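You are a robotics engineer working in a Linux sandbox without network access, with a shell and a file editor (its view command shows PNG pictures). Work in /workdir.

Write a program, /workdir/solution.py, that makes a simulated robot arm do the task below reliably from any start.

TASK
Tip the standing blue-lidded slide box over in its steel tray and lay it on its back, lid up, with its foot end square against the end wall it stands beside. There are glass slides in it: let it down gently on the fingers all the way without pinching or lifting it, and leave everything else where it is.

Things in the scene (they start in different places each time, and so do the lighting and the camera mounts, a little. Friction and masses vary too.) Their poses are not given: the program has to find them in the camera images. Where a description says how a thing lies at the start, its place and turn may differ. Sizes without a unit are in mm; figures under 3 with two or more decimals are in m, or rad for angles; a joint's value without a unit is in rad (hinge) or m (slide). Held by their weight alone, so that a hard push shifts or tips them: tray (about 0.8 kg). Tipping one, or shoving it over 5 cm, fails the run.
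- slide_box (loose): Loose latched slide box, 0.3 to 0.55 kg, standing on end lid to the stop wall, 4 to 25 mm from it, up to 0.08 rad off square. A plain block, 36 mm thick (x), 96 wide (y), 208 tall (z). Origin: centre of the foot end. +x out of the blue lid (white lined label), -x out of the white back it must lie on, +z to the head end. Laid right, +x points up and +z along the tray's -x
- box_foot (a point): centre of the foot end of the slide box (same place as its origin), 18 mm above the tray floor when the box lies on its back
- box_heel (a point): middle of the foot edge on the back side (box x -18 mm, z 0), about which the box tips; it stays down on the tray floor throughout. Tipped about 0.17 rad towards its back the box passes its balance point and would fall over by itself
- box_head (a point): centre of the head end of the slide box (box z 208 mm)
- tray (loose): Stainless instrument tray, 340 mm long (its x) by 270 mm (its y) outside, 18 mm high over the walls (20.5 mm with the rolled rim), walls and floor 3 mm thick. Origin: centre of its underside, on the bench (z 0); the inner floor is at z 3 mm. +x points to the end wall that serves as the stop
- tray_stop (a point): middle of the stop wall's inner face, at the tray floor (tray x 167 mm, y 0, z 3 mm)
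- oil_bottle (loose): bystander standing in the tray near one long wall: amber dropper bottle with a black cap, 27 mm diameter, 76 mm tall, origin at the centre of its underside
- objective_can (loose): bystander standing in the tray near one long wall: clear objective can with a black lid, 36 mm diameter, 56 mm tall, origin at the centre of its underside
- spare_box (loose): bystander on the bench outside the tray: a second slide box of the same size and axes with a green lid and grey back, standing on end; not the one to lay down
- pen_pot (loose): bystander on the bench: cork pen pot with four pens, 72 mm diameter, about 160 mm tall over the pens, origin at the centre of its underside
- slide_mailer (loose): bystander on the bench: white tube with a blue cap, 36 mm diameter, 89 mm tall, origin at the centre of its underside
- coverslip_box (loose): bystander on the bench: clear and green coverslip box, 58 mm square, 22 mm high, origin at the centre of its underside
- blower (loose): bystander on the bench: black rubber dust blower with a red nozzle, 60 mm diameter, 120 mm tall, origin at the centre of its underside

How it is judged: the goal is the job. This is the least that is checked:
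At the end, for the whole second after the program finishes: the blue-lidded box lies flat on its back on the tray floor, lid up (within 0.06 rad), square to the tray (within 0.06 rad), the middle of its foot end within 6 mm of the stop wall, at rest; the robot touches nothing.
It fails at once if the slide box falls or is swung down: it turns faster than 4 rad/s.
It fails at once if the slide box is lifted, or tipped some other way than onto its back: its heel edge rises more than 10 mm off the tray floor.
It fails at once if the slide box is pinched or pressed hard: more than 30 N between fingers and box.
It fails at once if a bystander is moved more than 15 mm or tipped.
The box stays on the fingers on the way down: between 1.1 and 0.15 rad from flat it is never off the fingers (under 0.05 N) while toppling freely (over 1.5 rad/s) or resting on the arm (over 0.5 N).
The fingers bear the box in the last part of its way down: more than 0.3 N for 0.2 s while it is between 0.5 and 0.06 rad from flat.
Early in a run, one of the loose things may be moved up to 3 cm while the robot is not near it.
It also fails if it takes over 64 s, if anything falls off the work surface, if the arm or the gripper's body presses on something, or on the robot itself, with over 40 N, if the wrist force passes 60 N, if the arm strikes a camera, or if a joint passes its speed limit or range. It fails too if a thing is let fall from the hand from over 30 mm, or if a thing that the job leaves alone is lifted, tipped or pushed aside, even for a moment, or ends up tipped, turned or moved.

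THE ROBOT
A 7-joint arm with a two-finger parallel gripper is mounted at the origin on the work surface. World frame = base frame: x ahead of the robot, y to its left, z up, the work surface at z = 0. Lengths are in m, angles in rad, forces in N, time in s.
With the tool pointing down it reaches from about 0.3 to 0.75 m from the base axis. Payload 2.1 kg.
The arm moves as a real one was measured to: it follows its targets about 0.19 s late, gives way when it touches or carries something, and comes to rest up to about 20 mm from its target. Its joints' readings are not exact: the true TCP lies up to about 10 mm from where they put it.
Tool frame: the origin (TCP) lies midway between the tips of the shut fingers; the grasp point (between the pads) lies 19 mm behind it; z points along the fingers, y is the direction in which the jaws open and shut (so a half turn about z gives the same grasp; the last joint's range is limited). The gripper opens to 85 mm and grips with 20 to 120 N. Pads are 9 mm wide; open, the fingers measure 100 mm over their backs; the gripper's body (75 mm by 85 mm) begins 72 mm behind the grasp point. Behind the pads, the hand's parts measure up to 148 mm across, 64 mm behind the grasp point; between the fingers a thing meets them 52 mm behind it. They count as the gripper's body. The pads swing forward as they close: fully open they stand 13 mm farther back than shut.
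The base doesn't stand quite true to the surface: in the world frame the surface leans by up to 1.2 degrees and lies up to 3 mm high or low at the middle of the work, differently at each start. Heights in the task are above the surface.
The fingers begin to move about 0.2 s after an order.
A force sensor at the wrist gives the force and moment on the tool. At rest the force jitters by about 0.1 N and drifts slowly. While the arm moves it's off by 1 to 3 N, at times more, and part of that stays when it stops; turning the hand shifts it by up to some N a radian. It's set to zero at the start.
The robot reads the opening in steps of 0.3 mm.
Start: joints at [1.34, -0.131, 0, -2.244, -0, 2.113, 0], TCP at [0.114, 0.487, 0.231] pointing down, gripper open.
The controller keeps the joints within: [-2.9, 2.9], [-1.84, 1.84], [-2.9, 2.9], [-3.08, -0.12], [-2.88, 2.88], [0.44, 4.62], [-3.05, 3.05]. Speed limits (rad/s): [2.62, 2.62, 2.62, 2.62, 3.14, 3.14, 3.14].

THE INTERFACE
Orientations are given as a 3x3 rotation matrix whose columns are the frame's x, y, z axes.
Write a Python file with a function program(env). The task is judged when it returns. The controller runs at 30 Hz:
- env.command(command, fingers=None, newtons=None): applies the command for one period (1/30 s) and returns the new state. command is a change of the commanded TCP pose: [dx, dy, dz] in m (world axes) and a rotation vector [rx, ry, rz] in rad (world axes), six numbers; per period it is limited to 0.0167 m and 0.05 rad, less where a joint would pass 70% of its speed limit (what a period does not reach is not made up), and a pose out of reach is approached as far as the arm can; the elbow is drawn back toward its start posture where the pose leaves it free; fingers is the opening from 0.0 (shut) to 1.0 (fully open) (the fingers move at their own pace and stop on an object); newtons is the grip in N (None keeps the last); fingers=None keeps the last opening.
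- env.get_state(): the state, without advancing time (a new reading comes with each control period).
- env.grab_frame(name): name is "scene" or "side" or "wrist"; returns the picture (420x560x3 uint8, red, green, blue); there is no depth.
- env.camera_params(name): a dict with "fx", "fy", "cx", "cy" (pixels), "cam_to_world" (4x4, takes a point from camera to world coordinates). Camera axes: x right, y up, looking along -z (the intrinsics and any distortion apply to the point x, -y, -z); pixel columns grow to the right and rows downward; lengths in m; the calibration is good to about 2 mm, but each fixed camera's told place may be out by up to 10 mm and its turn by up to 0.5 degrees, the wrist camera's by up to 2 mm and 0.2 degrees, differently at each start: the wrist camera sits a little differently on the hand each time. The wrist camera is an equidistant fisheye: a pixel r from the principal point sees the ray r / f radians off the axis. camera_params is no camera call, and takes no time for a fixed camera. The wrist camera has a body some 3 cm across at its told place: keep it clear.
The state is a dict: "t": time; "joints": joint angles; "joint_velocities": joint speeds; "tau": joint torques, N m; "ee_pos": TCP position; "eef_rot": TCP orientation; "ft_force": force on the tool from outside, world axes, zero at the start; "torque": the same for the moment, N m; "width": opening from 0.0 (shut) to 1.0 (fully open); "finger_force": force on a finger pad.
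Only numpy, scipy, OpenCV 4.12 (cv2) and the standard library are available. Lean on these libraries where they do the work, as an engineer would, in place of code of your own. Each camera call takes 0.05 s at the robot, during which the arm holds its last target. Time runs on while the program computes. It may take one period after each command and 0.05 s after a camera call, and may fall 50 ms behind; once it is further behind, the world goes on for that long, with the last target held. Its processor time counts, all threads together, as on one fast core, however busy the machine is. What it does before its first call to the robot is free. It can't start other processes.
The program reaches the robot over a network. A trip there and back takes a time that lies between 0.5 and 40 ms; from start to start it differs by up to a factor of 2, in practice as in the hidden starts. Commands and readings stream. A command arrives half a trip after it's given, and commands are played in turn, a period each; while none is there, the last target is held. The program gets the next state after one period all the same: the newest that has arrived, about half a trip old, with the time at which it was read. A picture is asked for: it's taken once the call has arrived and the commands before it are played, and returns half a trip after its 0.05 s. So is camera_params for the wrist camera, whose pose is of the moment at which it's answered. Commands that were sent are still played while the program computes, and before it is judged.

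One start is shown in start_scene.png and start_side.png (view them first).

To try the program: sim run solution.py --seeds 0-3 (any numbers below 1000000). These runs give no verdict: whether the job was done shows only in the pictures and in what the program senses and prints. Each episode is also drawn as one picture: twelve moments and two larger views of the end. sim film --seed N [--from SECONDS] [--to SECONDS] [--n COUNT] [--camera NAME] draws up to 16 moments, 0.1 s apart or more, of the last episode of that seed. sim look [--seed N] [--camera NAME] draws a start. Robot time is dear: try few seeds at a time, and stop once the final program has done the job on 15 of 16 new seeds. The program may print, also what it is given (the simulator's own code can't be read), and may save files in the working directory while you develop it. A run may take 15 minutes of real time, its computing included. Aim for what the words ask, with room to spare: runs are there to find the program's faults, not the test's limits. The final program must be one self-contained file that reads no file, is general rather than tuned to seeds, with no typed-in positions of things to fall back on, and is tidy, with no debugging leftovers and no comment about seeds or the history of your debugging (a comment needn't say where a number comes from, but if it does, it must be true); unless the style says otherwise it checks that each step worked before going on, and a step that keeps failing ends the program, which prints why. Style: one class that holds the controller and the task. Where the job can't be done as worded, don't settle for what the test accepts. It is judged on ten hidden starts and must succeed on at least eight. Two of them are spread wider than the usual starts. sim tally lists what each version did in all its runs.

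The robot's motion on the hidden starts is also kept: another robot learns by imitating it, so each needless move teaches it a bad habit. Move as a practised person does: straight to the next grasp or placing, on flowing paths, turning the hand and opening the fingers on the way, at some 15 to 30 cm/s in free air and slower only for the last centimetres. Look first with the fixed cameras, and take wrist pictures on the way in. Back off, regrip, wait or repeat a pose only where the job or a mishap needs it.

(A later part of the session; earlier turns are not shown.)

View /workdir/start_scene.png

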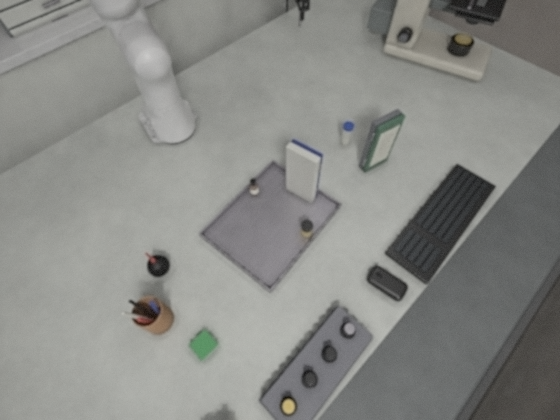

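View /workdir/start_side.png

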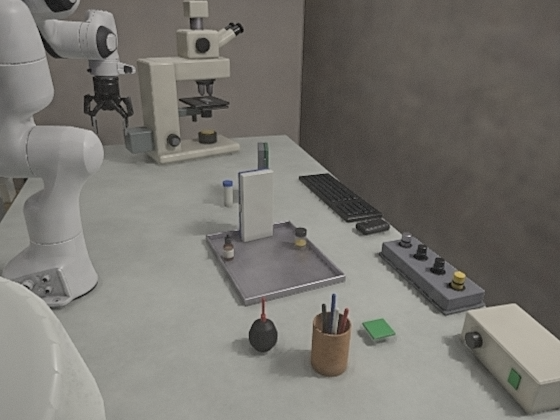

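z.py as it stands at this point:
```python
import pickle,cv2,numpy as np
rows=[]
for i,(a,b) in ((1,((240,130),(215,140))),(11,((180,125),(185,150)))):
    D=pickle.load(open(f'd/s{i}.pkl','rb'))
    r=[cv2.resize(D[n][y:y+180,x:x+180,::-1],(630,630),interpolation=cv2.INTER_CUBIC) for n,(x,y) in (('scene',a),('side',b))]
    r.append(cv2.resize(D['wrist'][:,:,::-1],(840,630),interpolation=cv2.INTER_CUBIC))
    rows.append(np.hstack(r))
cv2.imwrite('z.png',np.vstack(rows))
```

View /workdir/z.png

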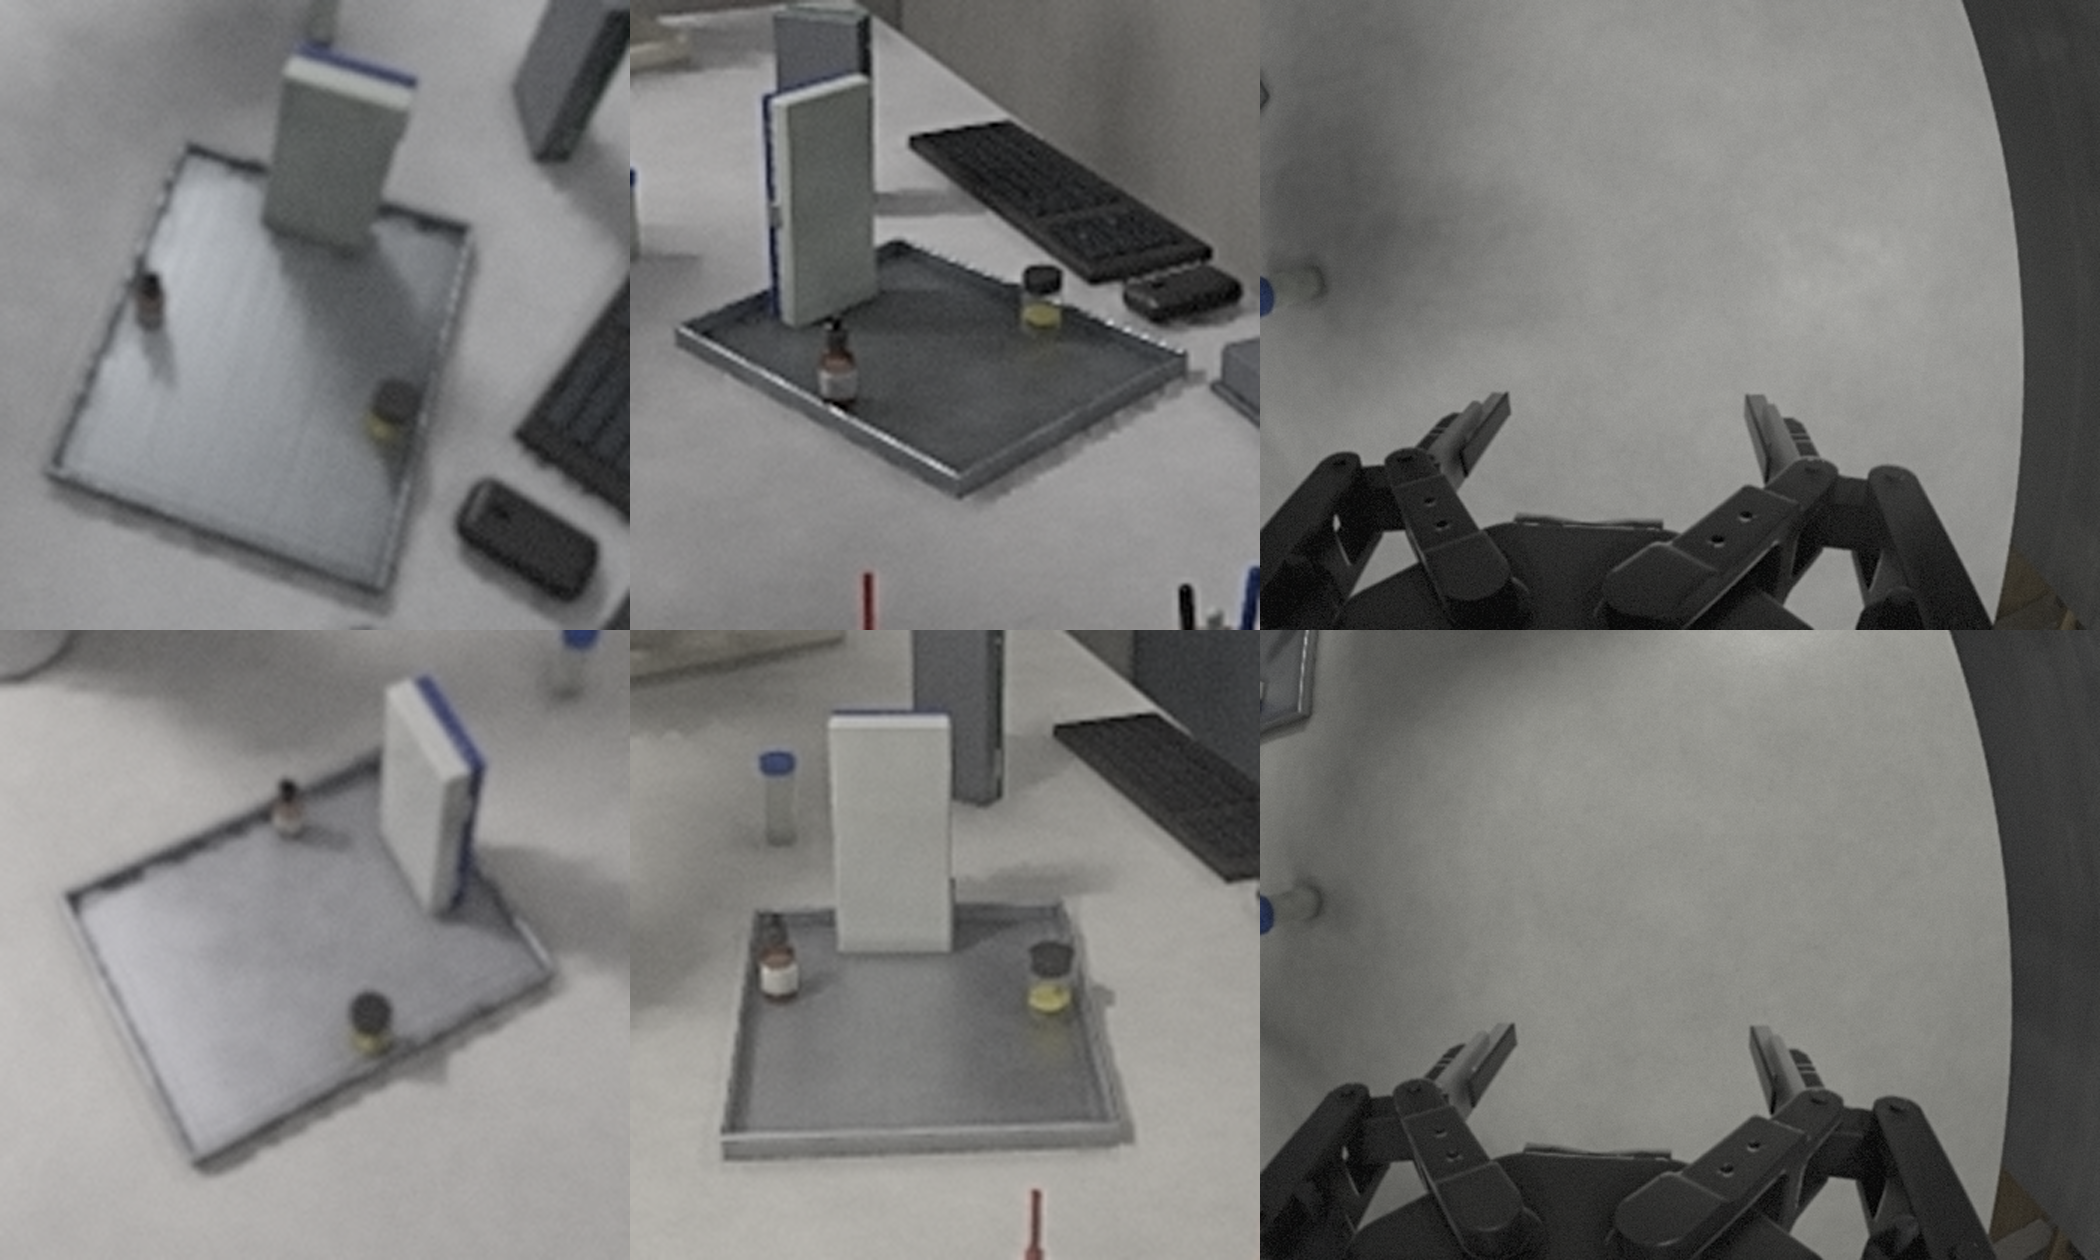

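```bash
cd /workdir; cat > dyn.py <<'E'
import numpy as np, cv2, pickle
from scipy.spatial.transform import Rotation as Ro
def rough(im,p):
    f=cv2.GaussianBlur(im.astype(np.float32),(0,0),.8)
    b=(f[...,2]-np.maximum(f[...,0],f[...,1]))/(f[...,2]+10)
    n,l,st,c=cv2.connectedComponentsWithStats((b>.15).astype(np.uint8))
    T=np.array(p['cam_to_world']);best=None
    for i in range(1,n):
        v,u=np.nonzero(l==i)
        if len(u)<25: continue
        d=np.c_[(u-p['cx'])/p['fx'],-(v-p['cy'])/p['fy'],-np.ones(len(u))]@T[:3,:3].T
        P=T[:3,3]+d*((.211-T[2,3])/d[:,2:])
        m=P.mean(0);w,V=np.linalg.eigh(np.cov(P[:,:2].T))
        if m[1]>-.1 and (best is None or w[1]>best[0]): best=(w[1],m,V[:,0]*np.sign(V[1,0]))
    return best[1],np.r_[best[2],0]
def program(env):
    s=env.get_state();L=[];I=[]
    m,u=rough(env.grab_frame('scene'),env.camera_params('scene'))
    print(m,u)
    C=dict(p=s['ee_pos'].copy(),R=s['eef_rot'].copy(),f=1.)
    def pic(n,par=True):
        a=env.get_state();im=env.grab_frame(n);b=env.get_state();p=env.camera_params(n) if par else None;c=env.get_state()
        I.append((n,im,p,a,b,c))
    def mv(p,R,T,f=None,pics=(),lin=False):
        p0,R0,f0=C['p'].copy(),C['R'].copy(),C['f'];rv=Ro.from_matrix(R@R0.T).as_rotvec();N=int(T*30)
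        for k in range(1,N+1):
            x=k/N;a=x if lin else x**3*(10-15*x+6*x*x)
            pn=p0+(p-p0)*a;Rn=Ro.from_rotvec(rv*a).as_matrix()@R0
            if f is not None:C['f']=f0+(f-f0)*min(1,2*x)
            s=env.command(np.r_[pn-C['p'],Ro.from_matrix(Rn@C['R'].T).as_rotvec()],C['f'],20)
            C['p'],C['R']=pn,Rn;L.append((pn,Rn,C['f'],s))
            if k in pics: pic('wrist',False)
    def hold(T,f=None): mv(C['p'],C['R'],T,f)
    z=np.array([0,0,1.]);R=np.c_[np.cross(-u,-z),-u,-z];v=np.cross(z,u)
    pic('wrist')
    top=m-.012*u
    mv(C['p']+[0,0,.06],C['R'],.7)
    mv(top+.07*z,R,2.6,pics=(35,45,55,65));hold(1);pic('wrist');pic('scene');pic('side')
    mv(top+.02*z,R,1);hold(1);pic('wrist')
    for f in (.7,.47,0.0,1.): hold(1.4,f);pic('wrist')
    mv(top+.03*z-.04*u,R,2,lin=True);hold(.7)
    R2=Ro.from_rotvec(-v*.8).as_matrix()@R
    mv(top-.2*u-.1*z,R2,3);hold(1);pic('wrist');pic('scene');pic('side')
    mv(C['p']-.04*z,R2,2,lin=True);hold(.7)
    mv(C['p']+.04*u,R2,2,lin=True);hold(.7)
    mv(C['p']-.02*u,R2,2,lin=True);hold(.7);pic('wrist');pic('scene');pic('side')
    mv(top*[1,1,0]-.19*u+.06*z,R2,1);hold(.5)
    f0=L[-1][3]['ft_force'][2]
    for k in range(150):
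        mv(C['p']-.0005*z,R2,1.01/30)
        if L[-1][3]['ft_force'][2]-f0>8:break
    hold(.7);pic('wrist');pic('scene');pic('side')
    mv(C['p']+.03*z,R2,2,lin=True);hold(.5)
    pickle.dump((L,I),open('d/dyn_%d.pkl'%(m[0]*1000),'wb'))
E
sim run dyn.py --seeds 1; ls d pics
cat > plot.py <<'E'
import numpy as np,cv2
def plot(t,panels,fn,W=1700,H=230):
    out=[];cols=[(0,0,220),(0,150,0),(220,0,0),(0,140,200),(160,0,160),(120,120,0),(0,0,0)]
    t=np.array(t)
    for name,Y in panels:
        Y=np.array(Y,float).reshape(len(t),-1);im=np.full((H,W,3),255,np.uint8)
        lo,hi=np.nanmin(Y),np.nanmax(Y);hi+=1e-9
        X=lambda a:60+(a-t[0])/(t[-1]-t[0])*(W-70);Yp=lambda y:H-15-(y-lo)/(hi-lo)*(H-30)
        st=10**np.floor(np.log10((hi-lo)/2.5));st*=[1,2,5][int((hi-lo)/st>8)+int((hi-lo)/st>16)]
        for y in np.arange(np.ceil(lo/st),hi/st)*st:
            cv2.line(im,(60,int(Yp(y))),(W,int(Yp(y))),(215,)*3);cv2.putText(im,'%.4g'%y,(2,int(Yp(y))+4),0,.42,(0,0,0))
        for a in np.arange(np.ceil(t[0]),t[-1]):
            cv2.line(im,(int(X(a)),0),(int(X(a)),H),(215,)*3);cv2.putText(im,'%d'%a,(int(X(a)),H-2),0,.42,(0,0,0))
        for j in range(Y.shape[1]): cv2.polylines(im,[np.c_[X(t),Yp(Y[:,j])].astype(np.int32)],False,cols[j],1,cv2.LINE_AA)
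        cv2.putText(im,name,(70,14),0,.55,(0,0,0));cv2.line(im,(0,0),(W,0),(0,0,0));out.append(im)
    cv2.imwrite(fn,np.vstack(out))
E
cat > a1.py <<'E'
import pickle,glob,numpy as np,cv2
from plot import plot
from scipy.spatial.transform import Rotation as Ro
np.set_printoptions(precision=4,suppress=True)
L,I=pickle.load(open(glob.glob('d/dyn*')[0],'rb'))
g=lambda k:np.array([l[3][k] for l in L]);P=np.array([l[0] for l in L])
plot(g('t'),[('cmd',P),('err mm',(g('ee_pos')-P).clip(-.025,.025)*1e3),('rot err',[Ro.from_matrix(l[3]['eef_rot']@l[1].T).as_rotvec().clip(-.08,.08) for l in L]),('F',g('ft_force')),('M',g('torque')),('w',np.c_[g('width'),[l[2] for l in L]]),('qd',g('joint_velocities').clip(-.2,.2))],'p.png')
for n,im,p,a,b,c in I:
    print(n,a['t'],b['t'],c['t'],b['width'],end=' ')
    if n=='wrist' and p: T=p['cam_to_world'];print(c['eef_rot'].T@(T[:3,3]-c['ee_pos']),Ro.from_matrix(c['eef_rot'].T@T[:3,:3]).as_rotvec(),end='')
    print()
im=[i[1][:,:,::-1] for i in I[1:]];im+=[im[0]*0]*(-len(im)%4)
cv2.imwrite('z.png',np.vstack([np.hstack(im[i:i+4]) for i in range(0,len(im),4)]))
E
python3 a1.py
```

View /workdir/z.png

View /workdir/p.png

```text
seed 1: ran (36.97 s)
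  peaks (forces smoothed over 0.04 s; joint_speed as a share of its limit): {'wrist_N': 8.84, 'joint_speed': 0.18}
  printed:
    [0.56940744 0.1973262  0.211     ] [-0.33172509  0.9433761   0.        ]
seed 1 drawn, picture: /workdir/pics/film_15_1.png
1 run
d:
dyn_569.pkl
s0.pkl
s1.pkl
s10.pkl
s11.pkl
s12.pkl
s13.pkl
s2.pkl
s3.pkl
s4.pkl
s5.pkl
s6.pkl
s7.pkl
s8.pkl
s9.pkl

pics:
film_15_1.png
look_1.png
wrist 0.05 0.1 0.1083 1.0008196721311475 [-0.072  -0.016  -0.1718] [ 2.0831 -2.0847 -0.2684]
wrist 1.975 2.025 2.025 1.0008196721311475 
wrist 2.3583 2.4083 2.4083 1.0008196721311475 
wrist 2.7417 2.7917 2.7917 1.0008196721311475 
wrist 3.125 3.175 3.175 1.0008196721311475 
wrist 4.6083 4.6583 4.6667 1.0008196721311475 [-0.072  -0.016  -0.1718] [ 2.0831 -2.0847 -0.2684]
scene 4.6667 4.7167 4.7167 1.0008196721311475 
side 4.7167 4.7667 4.7667 1.0008196721311475 
wrist 6.7667 6.8167 6.8167 1.0008196721311475 [-0.072  -0.016  -0.1718] [ 2.0831 -2.0847 -0.2684]
wrist 8.2167 8.275 8.275 0.7005737704918032 [-0.072  -0.016  -0.1718] [ 2.0831 -2.0847 -0.2684]
wrist 9.675 9.725 9.725 0.47008196721311474 [-0.072  -0.016  -0.1718] [ 2.0831 -2.0847 -0.2684]
wrist 11.125 11.175 11.175 0.0 [-0.072  -0.016  -0.1718] [ 2.0831 -2.0847 -0.2684]
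wrist 12.575 12.6333 12.6333 1.0008196721311475 [-0.072  -0.016  -0.1718] [ 2.0831 -2.0847 -0.2684]
wrist 19.3333 19.3833 19.3833 1.0008196721311475 [-0.072  -0.016  -0.1718] [ 2.0831 -2.0847 -0.2684]
scene 19.3833 19.4333 19.4333 1.0008196721311475 
side 19.4333 19.4917 19.4917 1.0008196721311475 
wrist 27.5917 27.6417 27.6417 1.0008196721311475 [-0.072  -0.016  -0.1718] [ 2.0831 -2.0847 -0.2684]
scene 27.6417 27.6917 27.6917 1.0008196721311475 
side 27.6917 27.7417 27.7417 1.0008196721311475 
wrist 33.0083 33.0583 33.0667 1.0008196721311475 [-0.072  -0.016  -0.1718] [ 2.0831 -2.0847 -0.2684]
scene 33.0667 33.1167 33.1167 1.0008196721311475 
side 33.1167 33.1667 33.1667 1.0008196721311475
```

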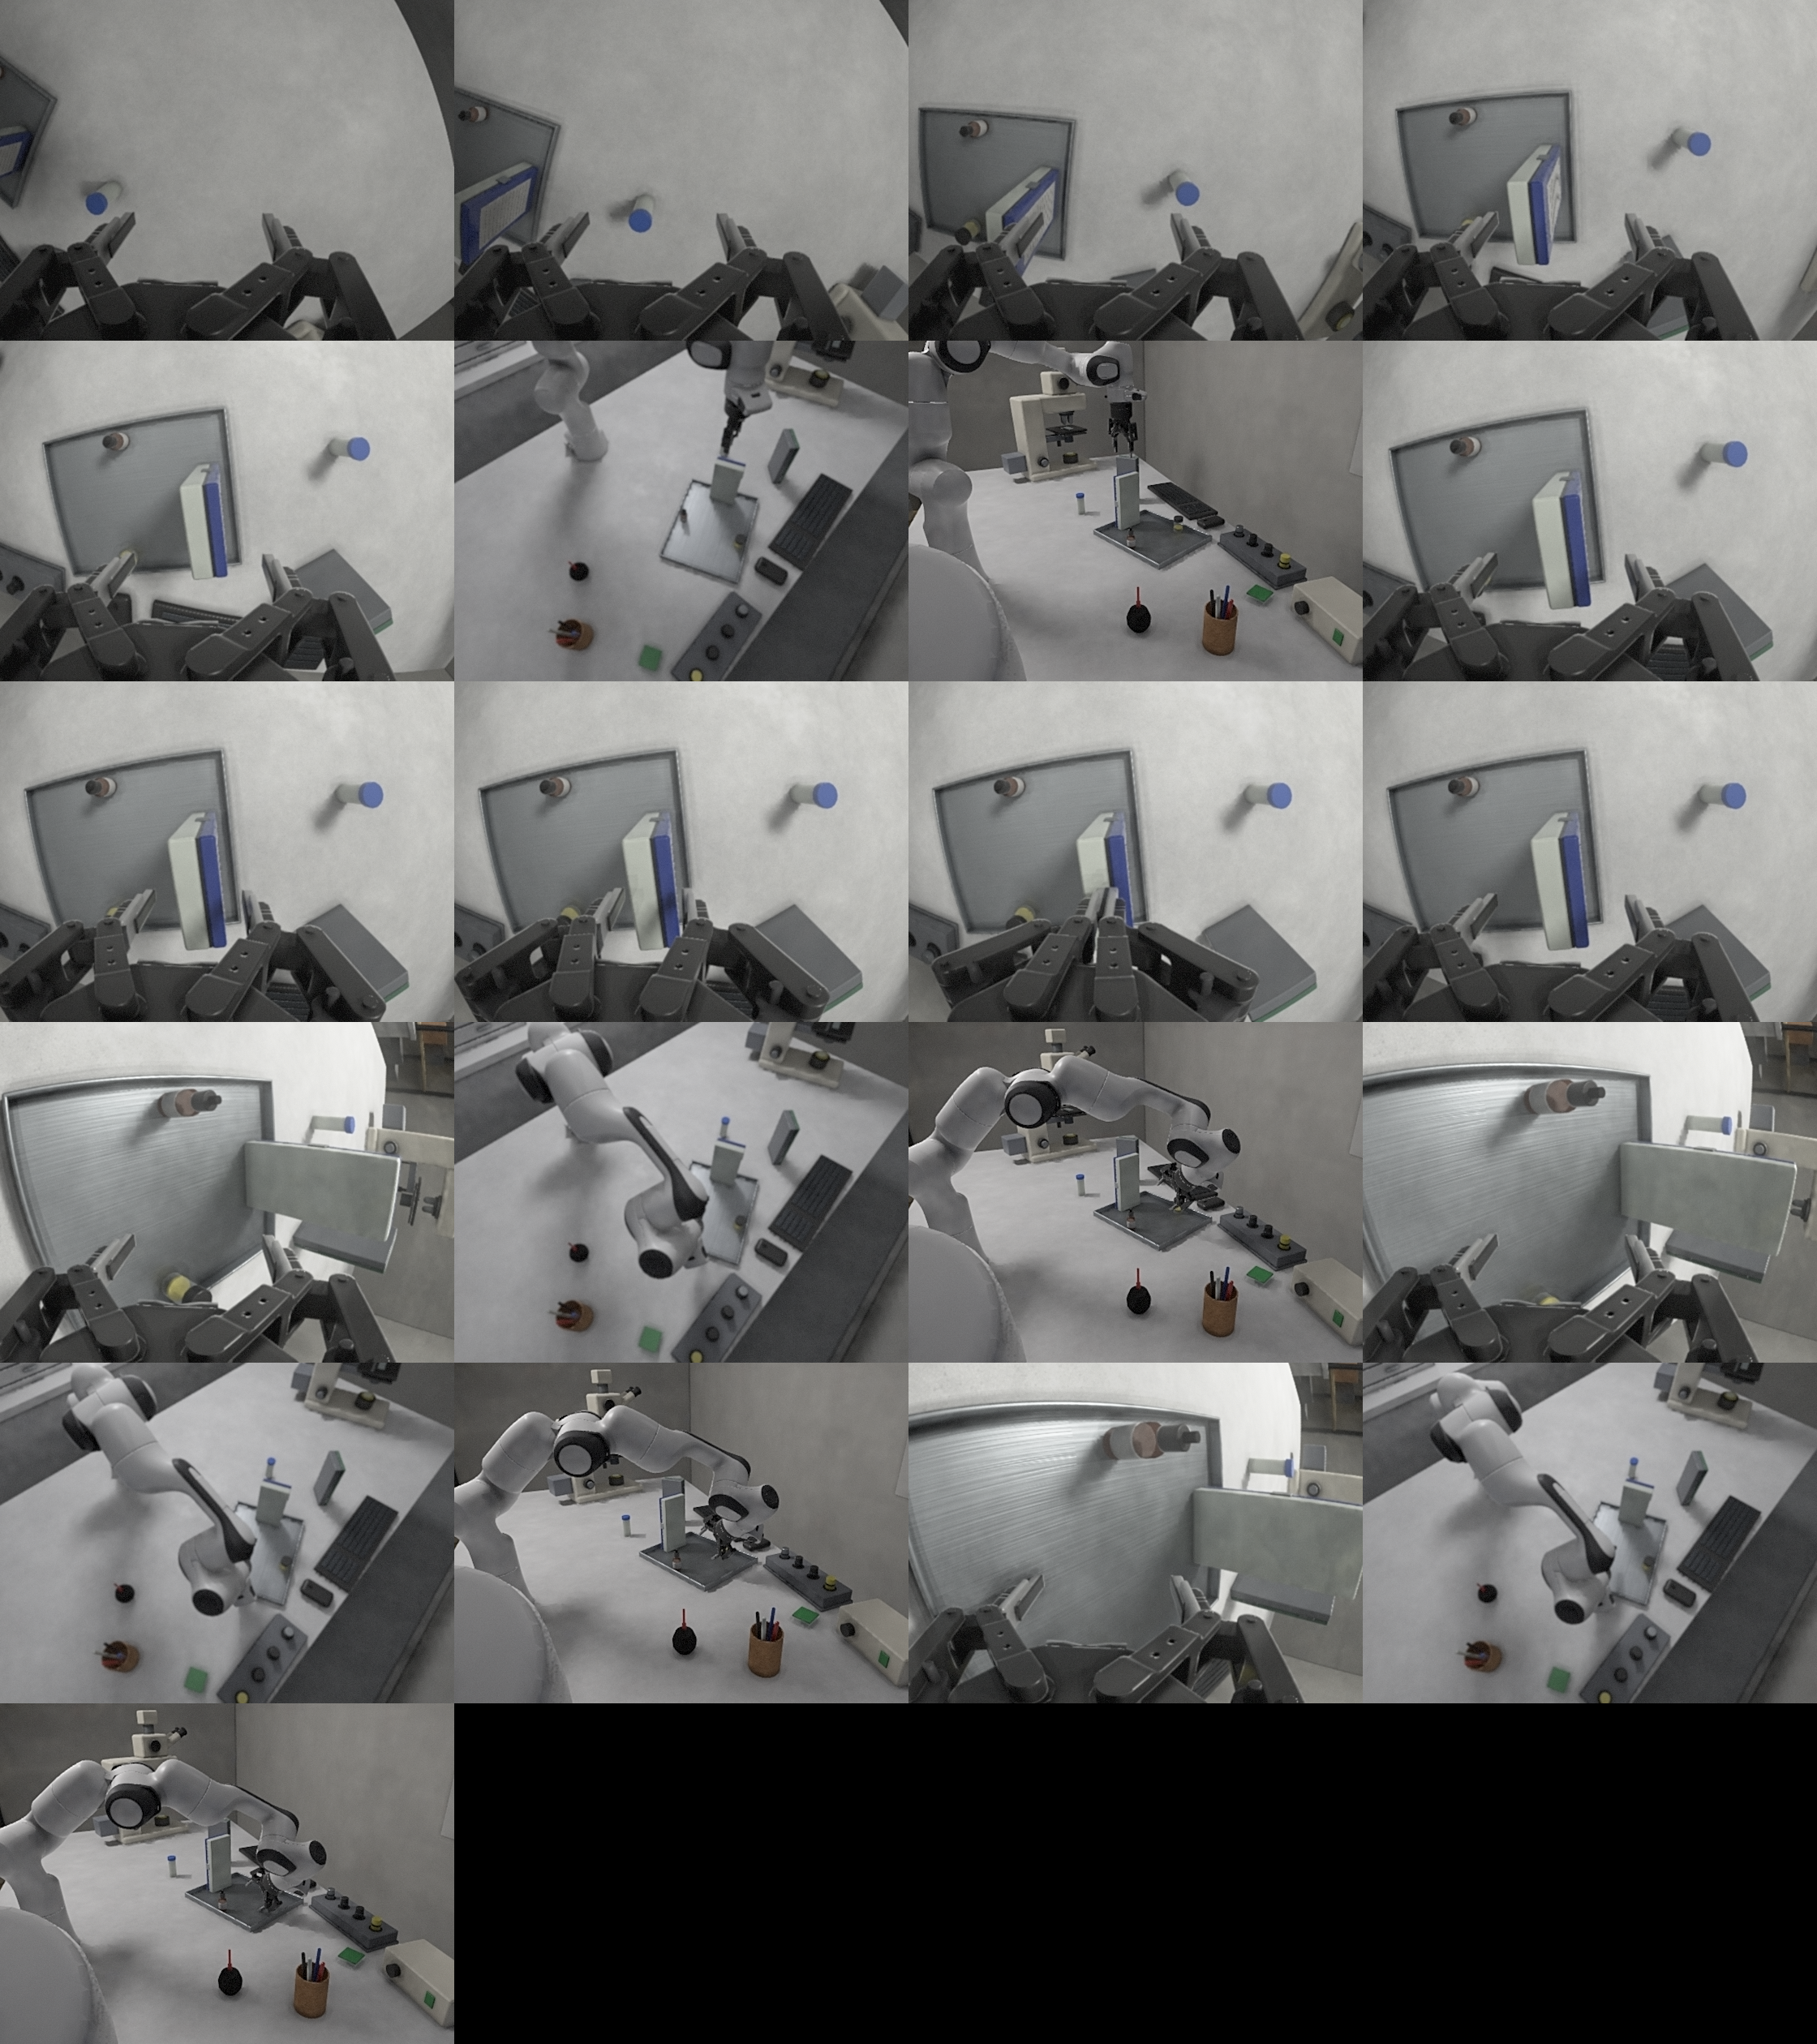

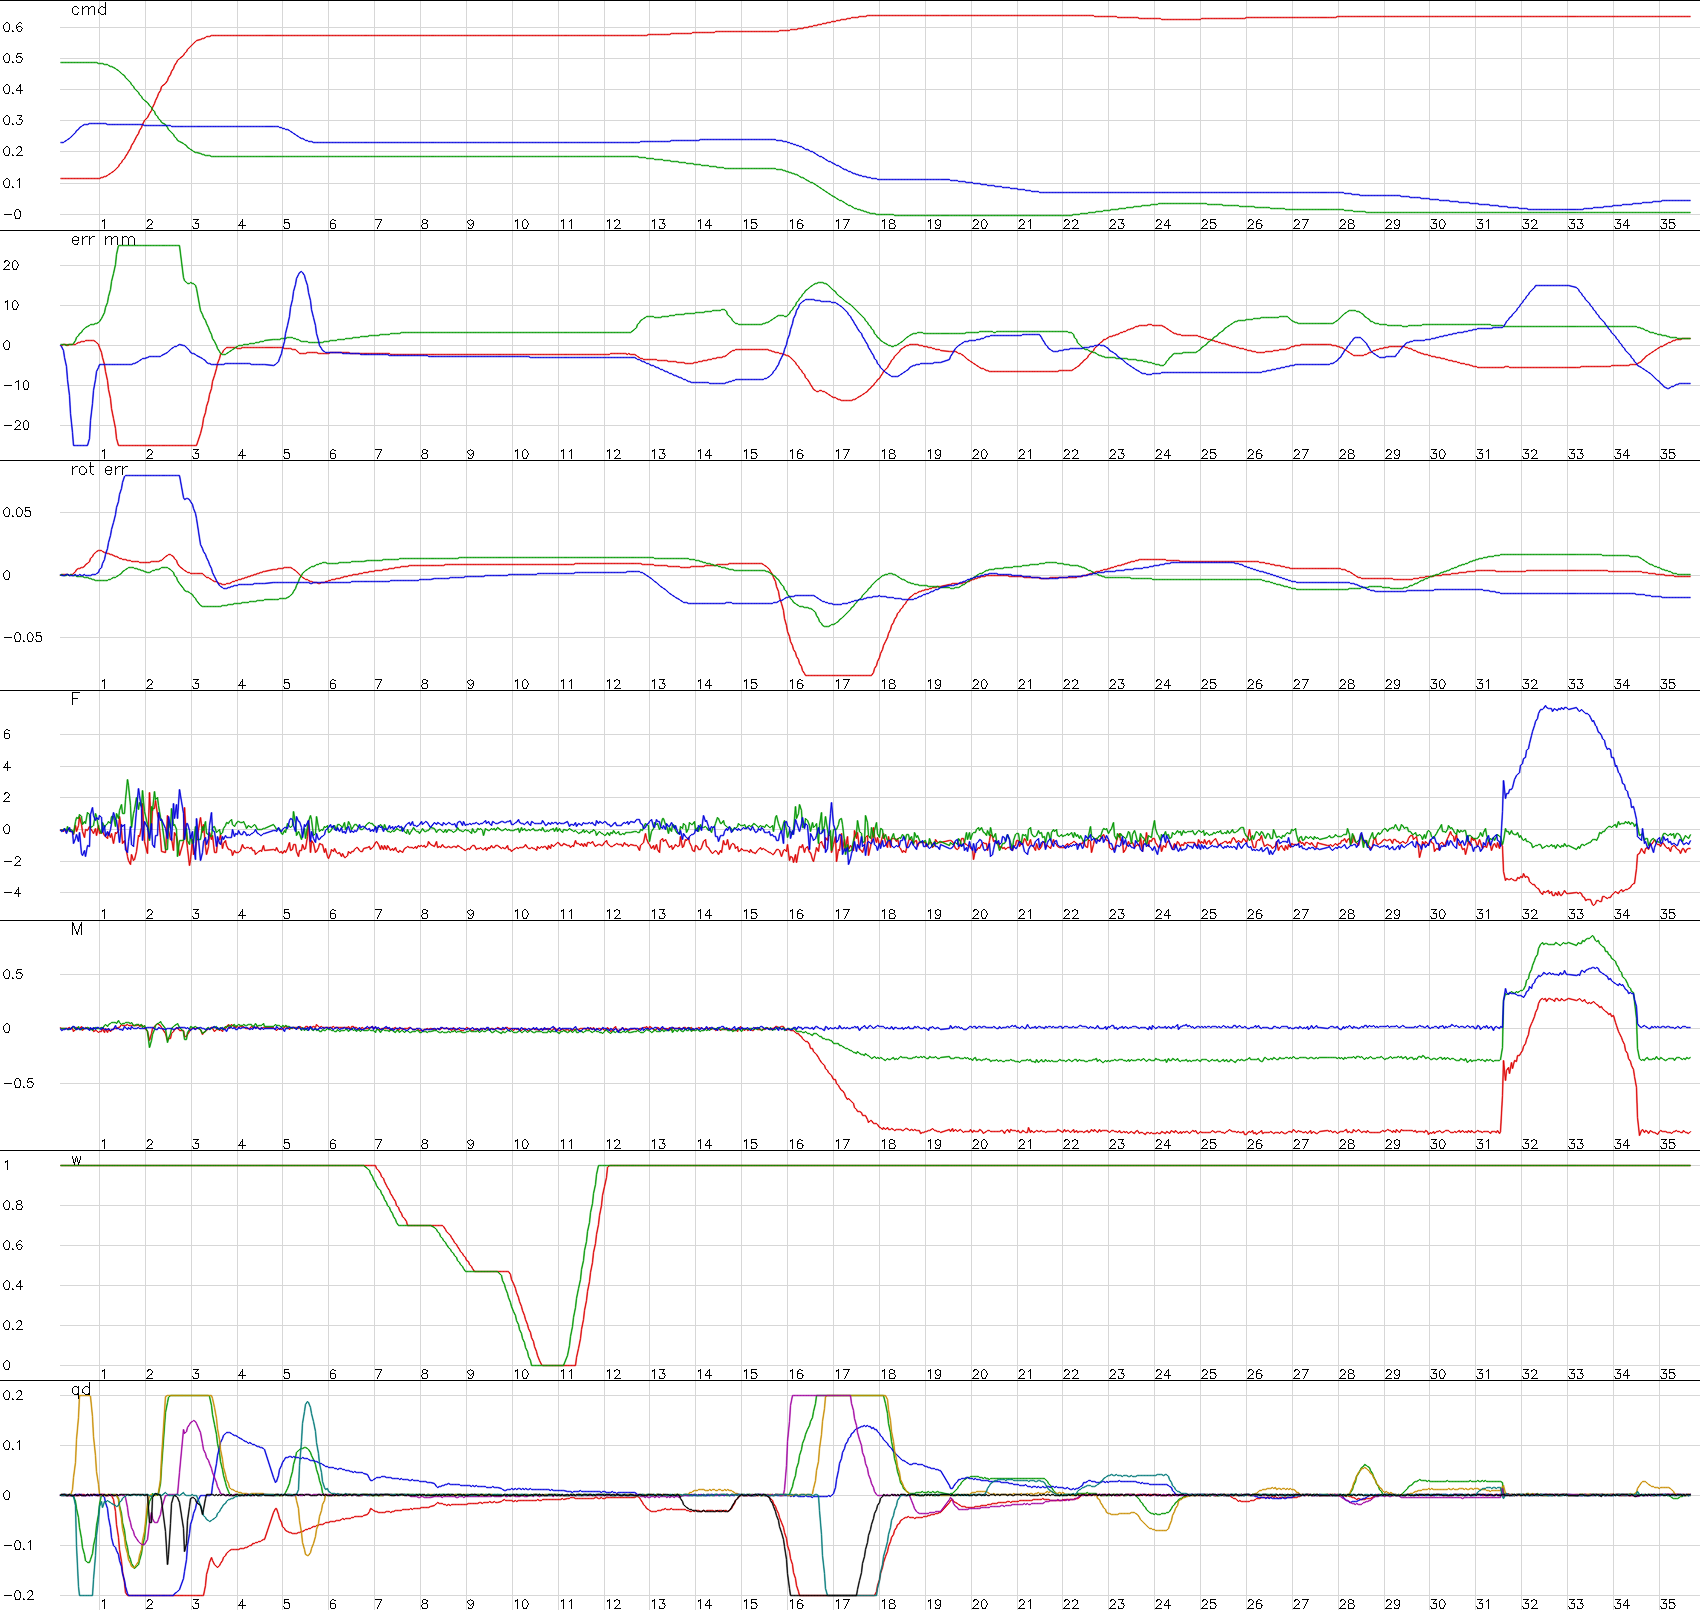

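```bash
cd /workdir; cat > z.py <<'E'
import pickle,cv2,numpy as np
np.set_printoptions(precision=4,suppress=True)
L,I=pickle.load(open('d/dyn_569.pkl','rb'))
r=lambda k,x,y:cv2.resize(I[k][1][y:y+270,x:x+330,::-1],None,fx=3,fy=3,interpolation=cv2.INTER_CUBIC)
cv2.imwrite('z.png',np.vstack([np.hstack([r(5,30,60),r(10,20,70)]),np.hstack([r(4,20,80),r(19,100,40)])]))
for l in L:
    s=l[3]
    if 31.3<s['t']<31.8 or 32.7<s['t']<32.8: print(round(s['t'],2),s['ee_pos'],s['ee_pos']+s['eef_rot']@[0,.05,-.013],s['ft_force'],s['torque'])
F=np.array([l[3]['ft_force'] for l in L if 30.5<l[3]['t']<35.3]);M=np.array([l[3]['torque'] for l in L if 30.5<l[3]['t']<35.3]);R=L[-60][3]['eef_rot']
F=(F-F[:20].mean(0))@R;M=(M-M[:20].mean(0))@R
print(np.linalg.lstsq(np.vstack([np.cross(np.eye(3),f).T for f in F]),M.ravel(),rcond=None)[0], L[-1][3]['joints'])
E
python3 z.py
cat > idle.py <<'E'
import numpy as np,cv2
def program(env):
    g=lambda:cv2.GaussianBlur(env.grab_frame('scene').astype(np.float32),(0,0),1.2)
    a=g()
    for k in range(18):
        for i in range(10): s=env.command(np.zeros(6))
        b=g();d=np.abs(b-a*b.mean()/a.mean()).max(2)>20
        if d.sum()>15: v,u=np.nonzero(d);print(round(s['t'],1),d.sum(),u.min(),u.max(),v.min(),v.max())
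        a=b
E
sim run idle.py --seeds 0-7 | grep -v -E "peaks|drawn"
```

View /workdir/z.png

```text
31.31 [0.6307 0.0118 0.0332] [ 0.6445 -0.03    0.0061] [-1.0306 -0.5594 -0.9753] [-0.9625 -0.278   0.0177]
31.34 [0.6307 0.0117 0.0327] [ 0.6444 -0.03    0.0056] [-1.3219 -0.6328 -0.8211] [-0.9441 -0.2922  0.0232]
31.38 [0.6307 0.0117 0.0323] [ 0.6444 -0.03    0.0051] [-0.9483 -0.5169 -0.487 ] [-0.9494 -0.2963 -0.0135]
31.41 [0.6307 0.0117 0.0318] [ 0.6444 -0.0301  0.0046] [-0.898  -0.6892 -0.4162] [-0.946  -0.2927  0.0123]
31.44 [0.6307 0.0117 0.0313] [ 0.6444 -0.0301  0.0041] [-1.1202 -0.4309 -0.2899] [-0.9513 -0.2907  0.0198]
31.48 [0.6307 0.0116 0.0308] [ 0.6444 -0.0301  0.0036] [-0.8363 -0.3328 -0.6922] [-0.9329 -0.2891  0.0133]
31.51 [0.6307 0.0116 0.0303] [ 0.6443 -0.0302  0.0031] [-1.2125 -0.4563 -0.7573] [-0.9679 -0.2922  0.0068]
31.54 [0.6307 0.0116 0.0298] [ 0.6443 -0.0302  0.0026] [-0.8307 -0.4102 -1.0627] [-0.9417 -0.2801  0.0257]
31.57 [0.6307 0.0115 0.0293] [ 0.6443 -0.0302  0.0022] [-1.0678 -0.9161  1.1484] [-0.611  -0.1683  0.0143]
31.61 [0.6308 0.0115 0.0292] [ 0.6444 -0.0303  0.0021] [-2.6314 -0.6896  3.1137] [-0.2871  0.2616  0.2528]
31.64 [0.6309 0.0114 0.0293] [ 0.6445 -0.0303  0.0021] [-3.2289  0.0439  1.9674] [-0.4709  0.33    0.3739]
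31.68 [0.6309 0.0114 0.0293] [ 0.6445 -0.0303  0.0021] [-3.103  -0.108   2.2459] [-0.3823  0.3164  0.331 ]
31.71 [0.6309 0.0115 0.0293] [ 0.6445 -0.0303  0.0021] [-3.1545 -0.1048  2.3016] [-0.3521  0.3302  0.3187]
31.74 [0.6309 0.0114 0.0293] [ 0.6445 -0.0303  0.0021] [-3.1662 -0.3338  2.5225] [-0.4099  0.3241  0.3337]
31.77 [0.6309 0.0115 0.0292] [ 0.6445 -0.0303  0.0021] [-3.0898 -0.0878  2.5229] [-0.3053  0.3429  0.3238]
32.71 [0.6309 0.0115 0.0289] [ 0.6445 -0.0303  0.0017] [-4.1378 -1.0165  7.6275] [0.2553 0.7788 0.4996]
32.74 [0.6309 0.0115 0.0289] [ 0.6445 -0.0303  0.0017] [-3.9438 -1.2052  7.5757] [0.2756 0.7925 0.4983]
32.77 [0.6309 0.0115 0.0289] [ 0.6445 -0.0303  0.0017] [-4.1553 -0.9421  7.5354] [0.2829 0.7838 0.5026]
[-0.0031  0.0146  0.2444] [-0.4522  0.9437  0.2759 -1.3132  0.4409  1.752  -0.745 ]
seed 0: ran (8.27 s)
seed 1: ran (8.27 s)
seed 2: ran (8.27 s)
seed 3: ran (8.27 s)
seed 4: ran (8.27 s)
seed 5: ran (8.27 s)
seed 6: ran (8.27 s)
seed 7: ran (8.27 s)
8 run
```

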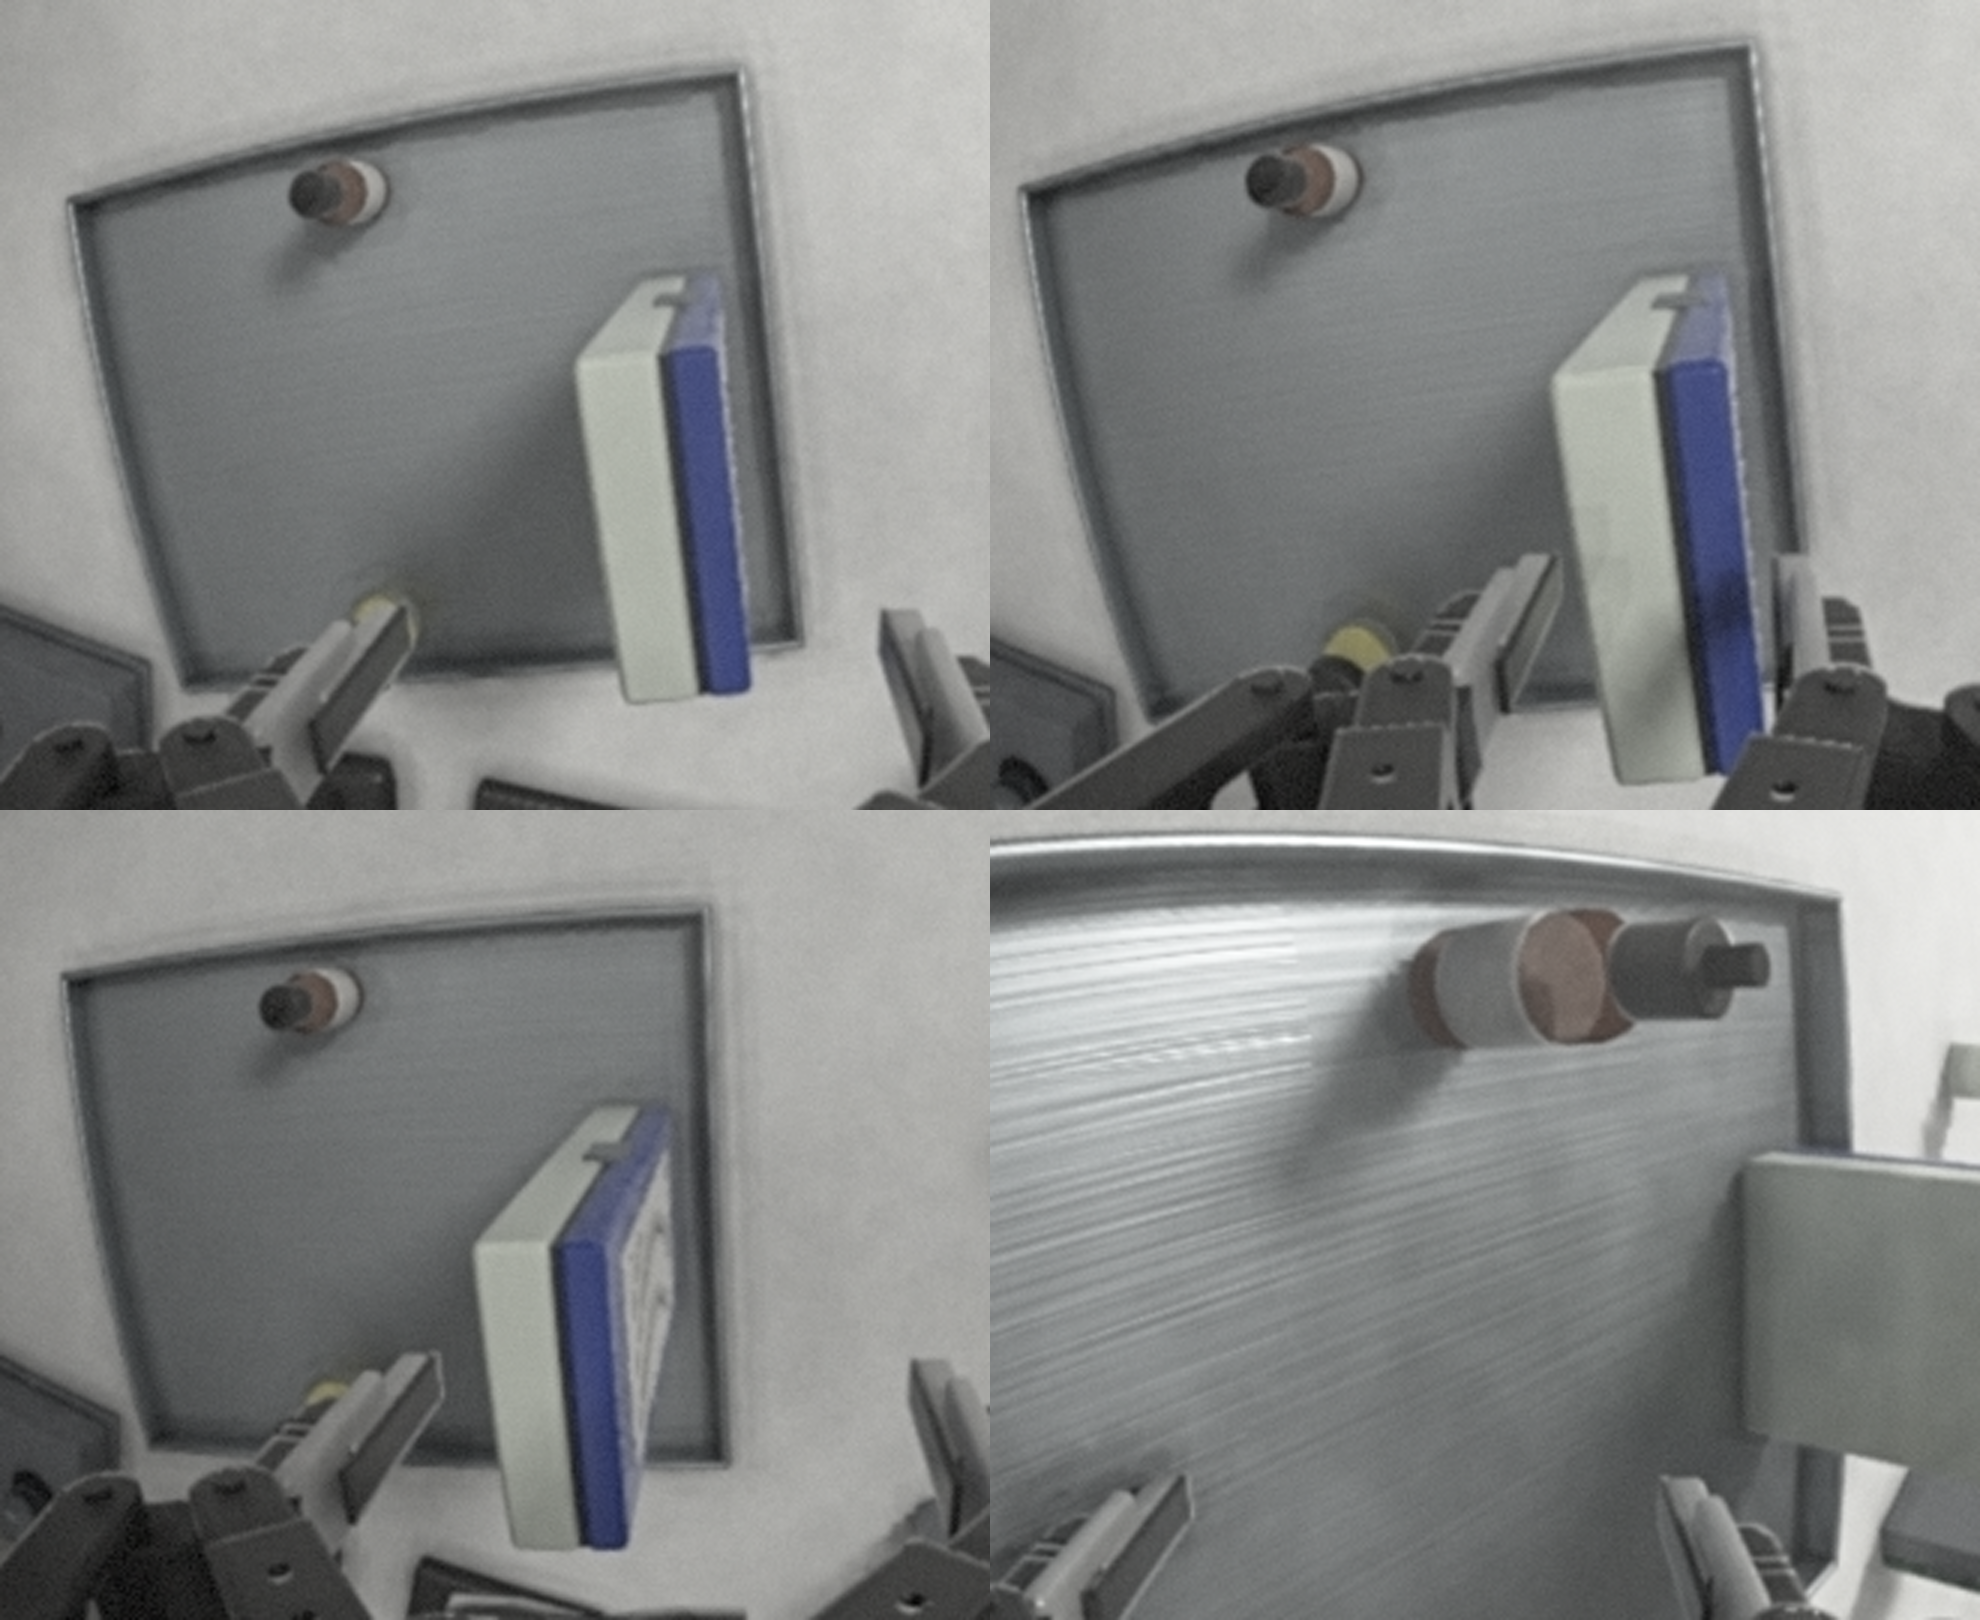

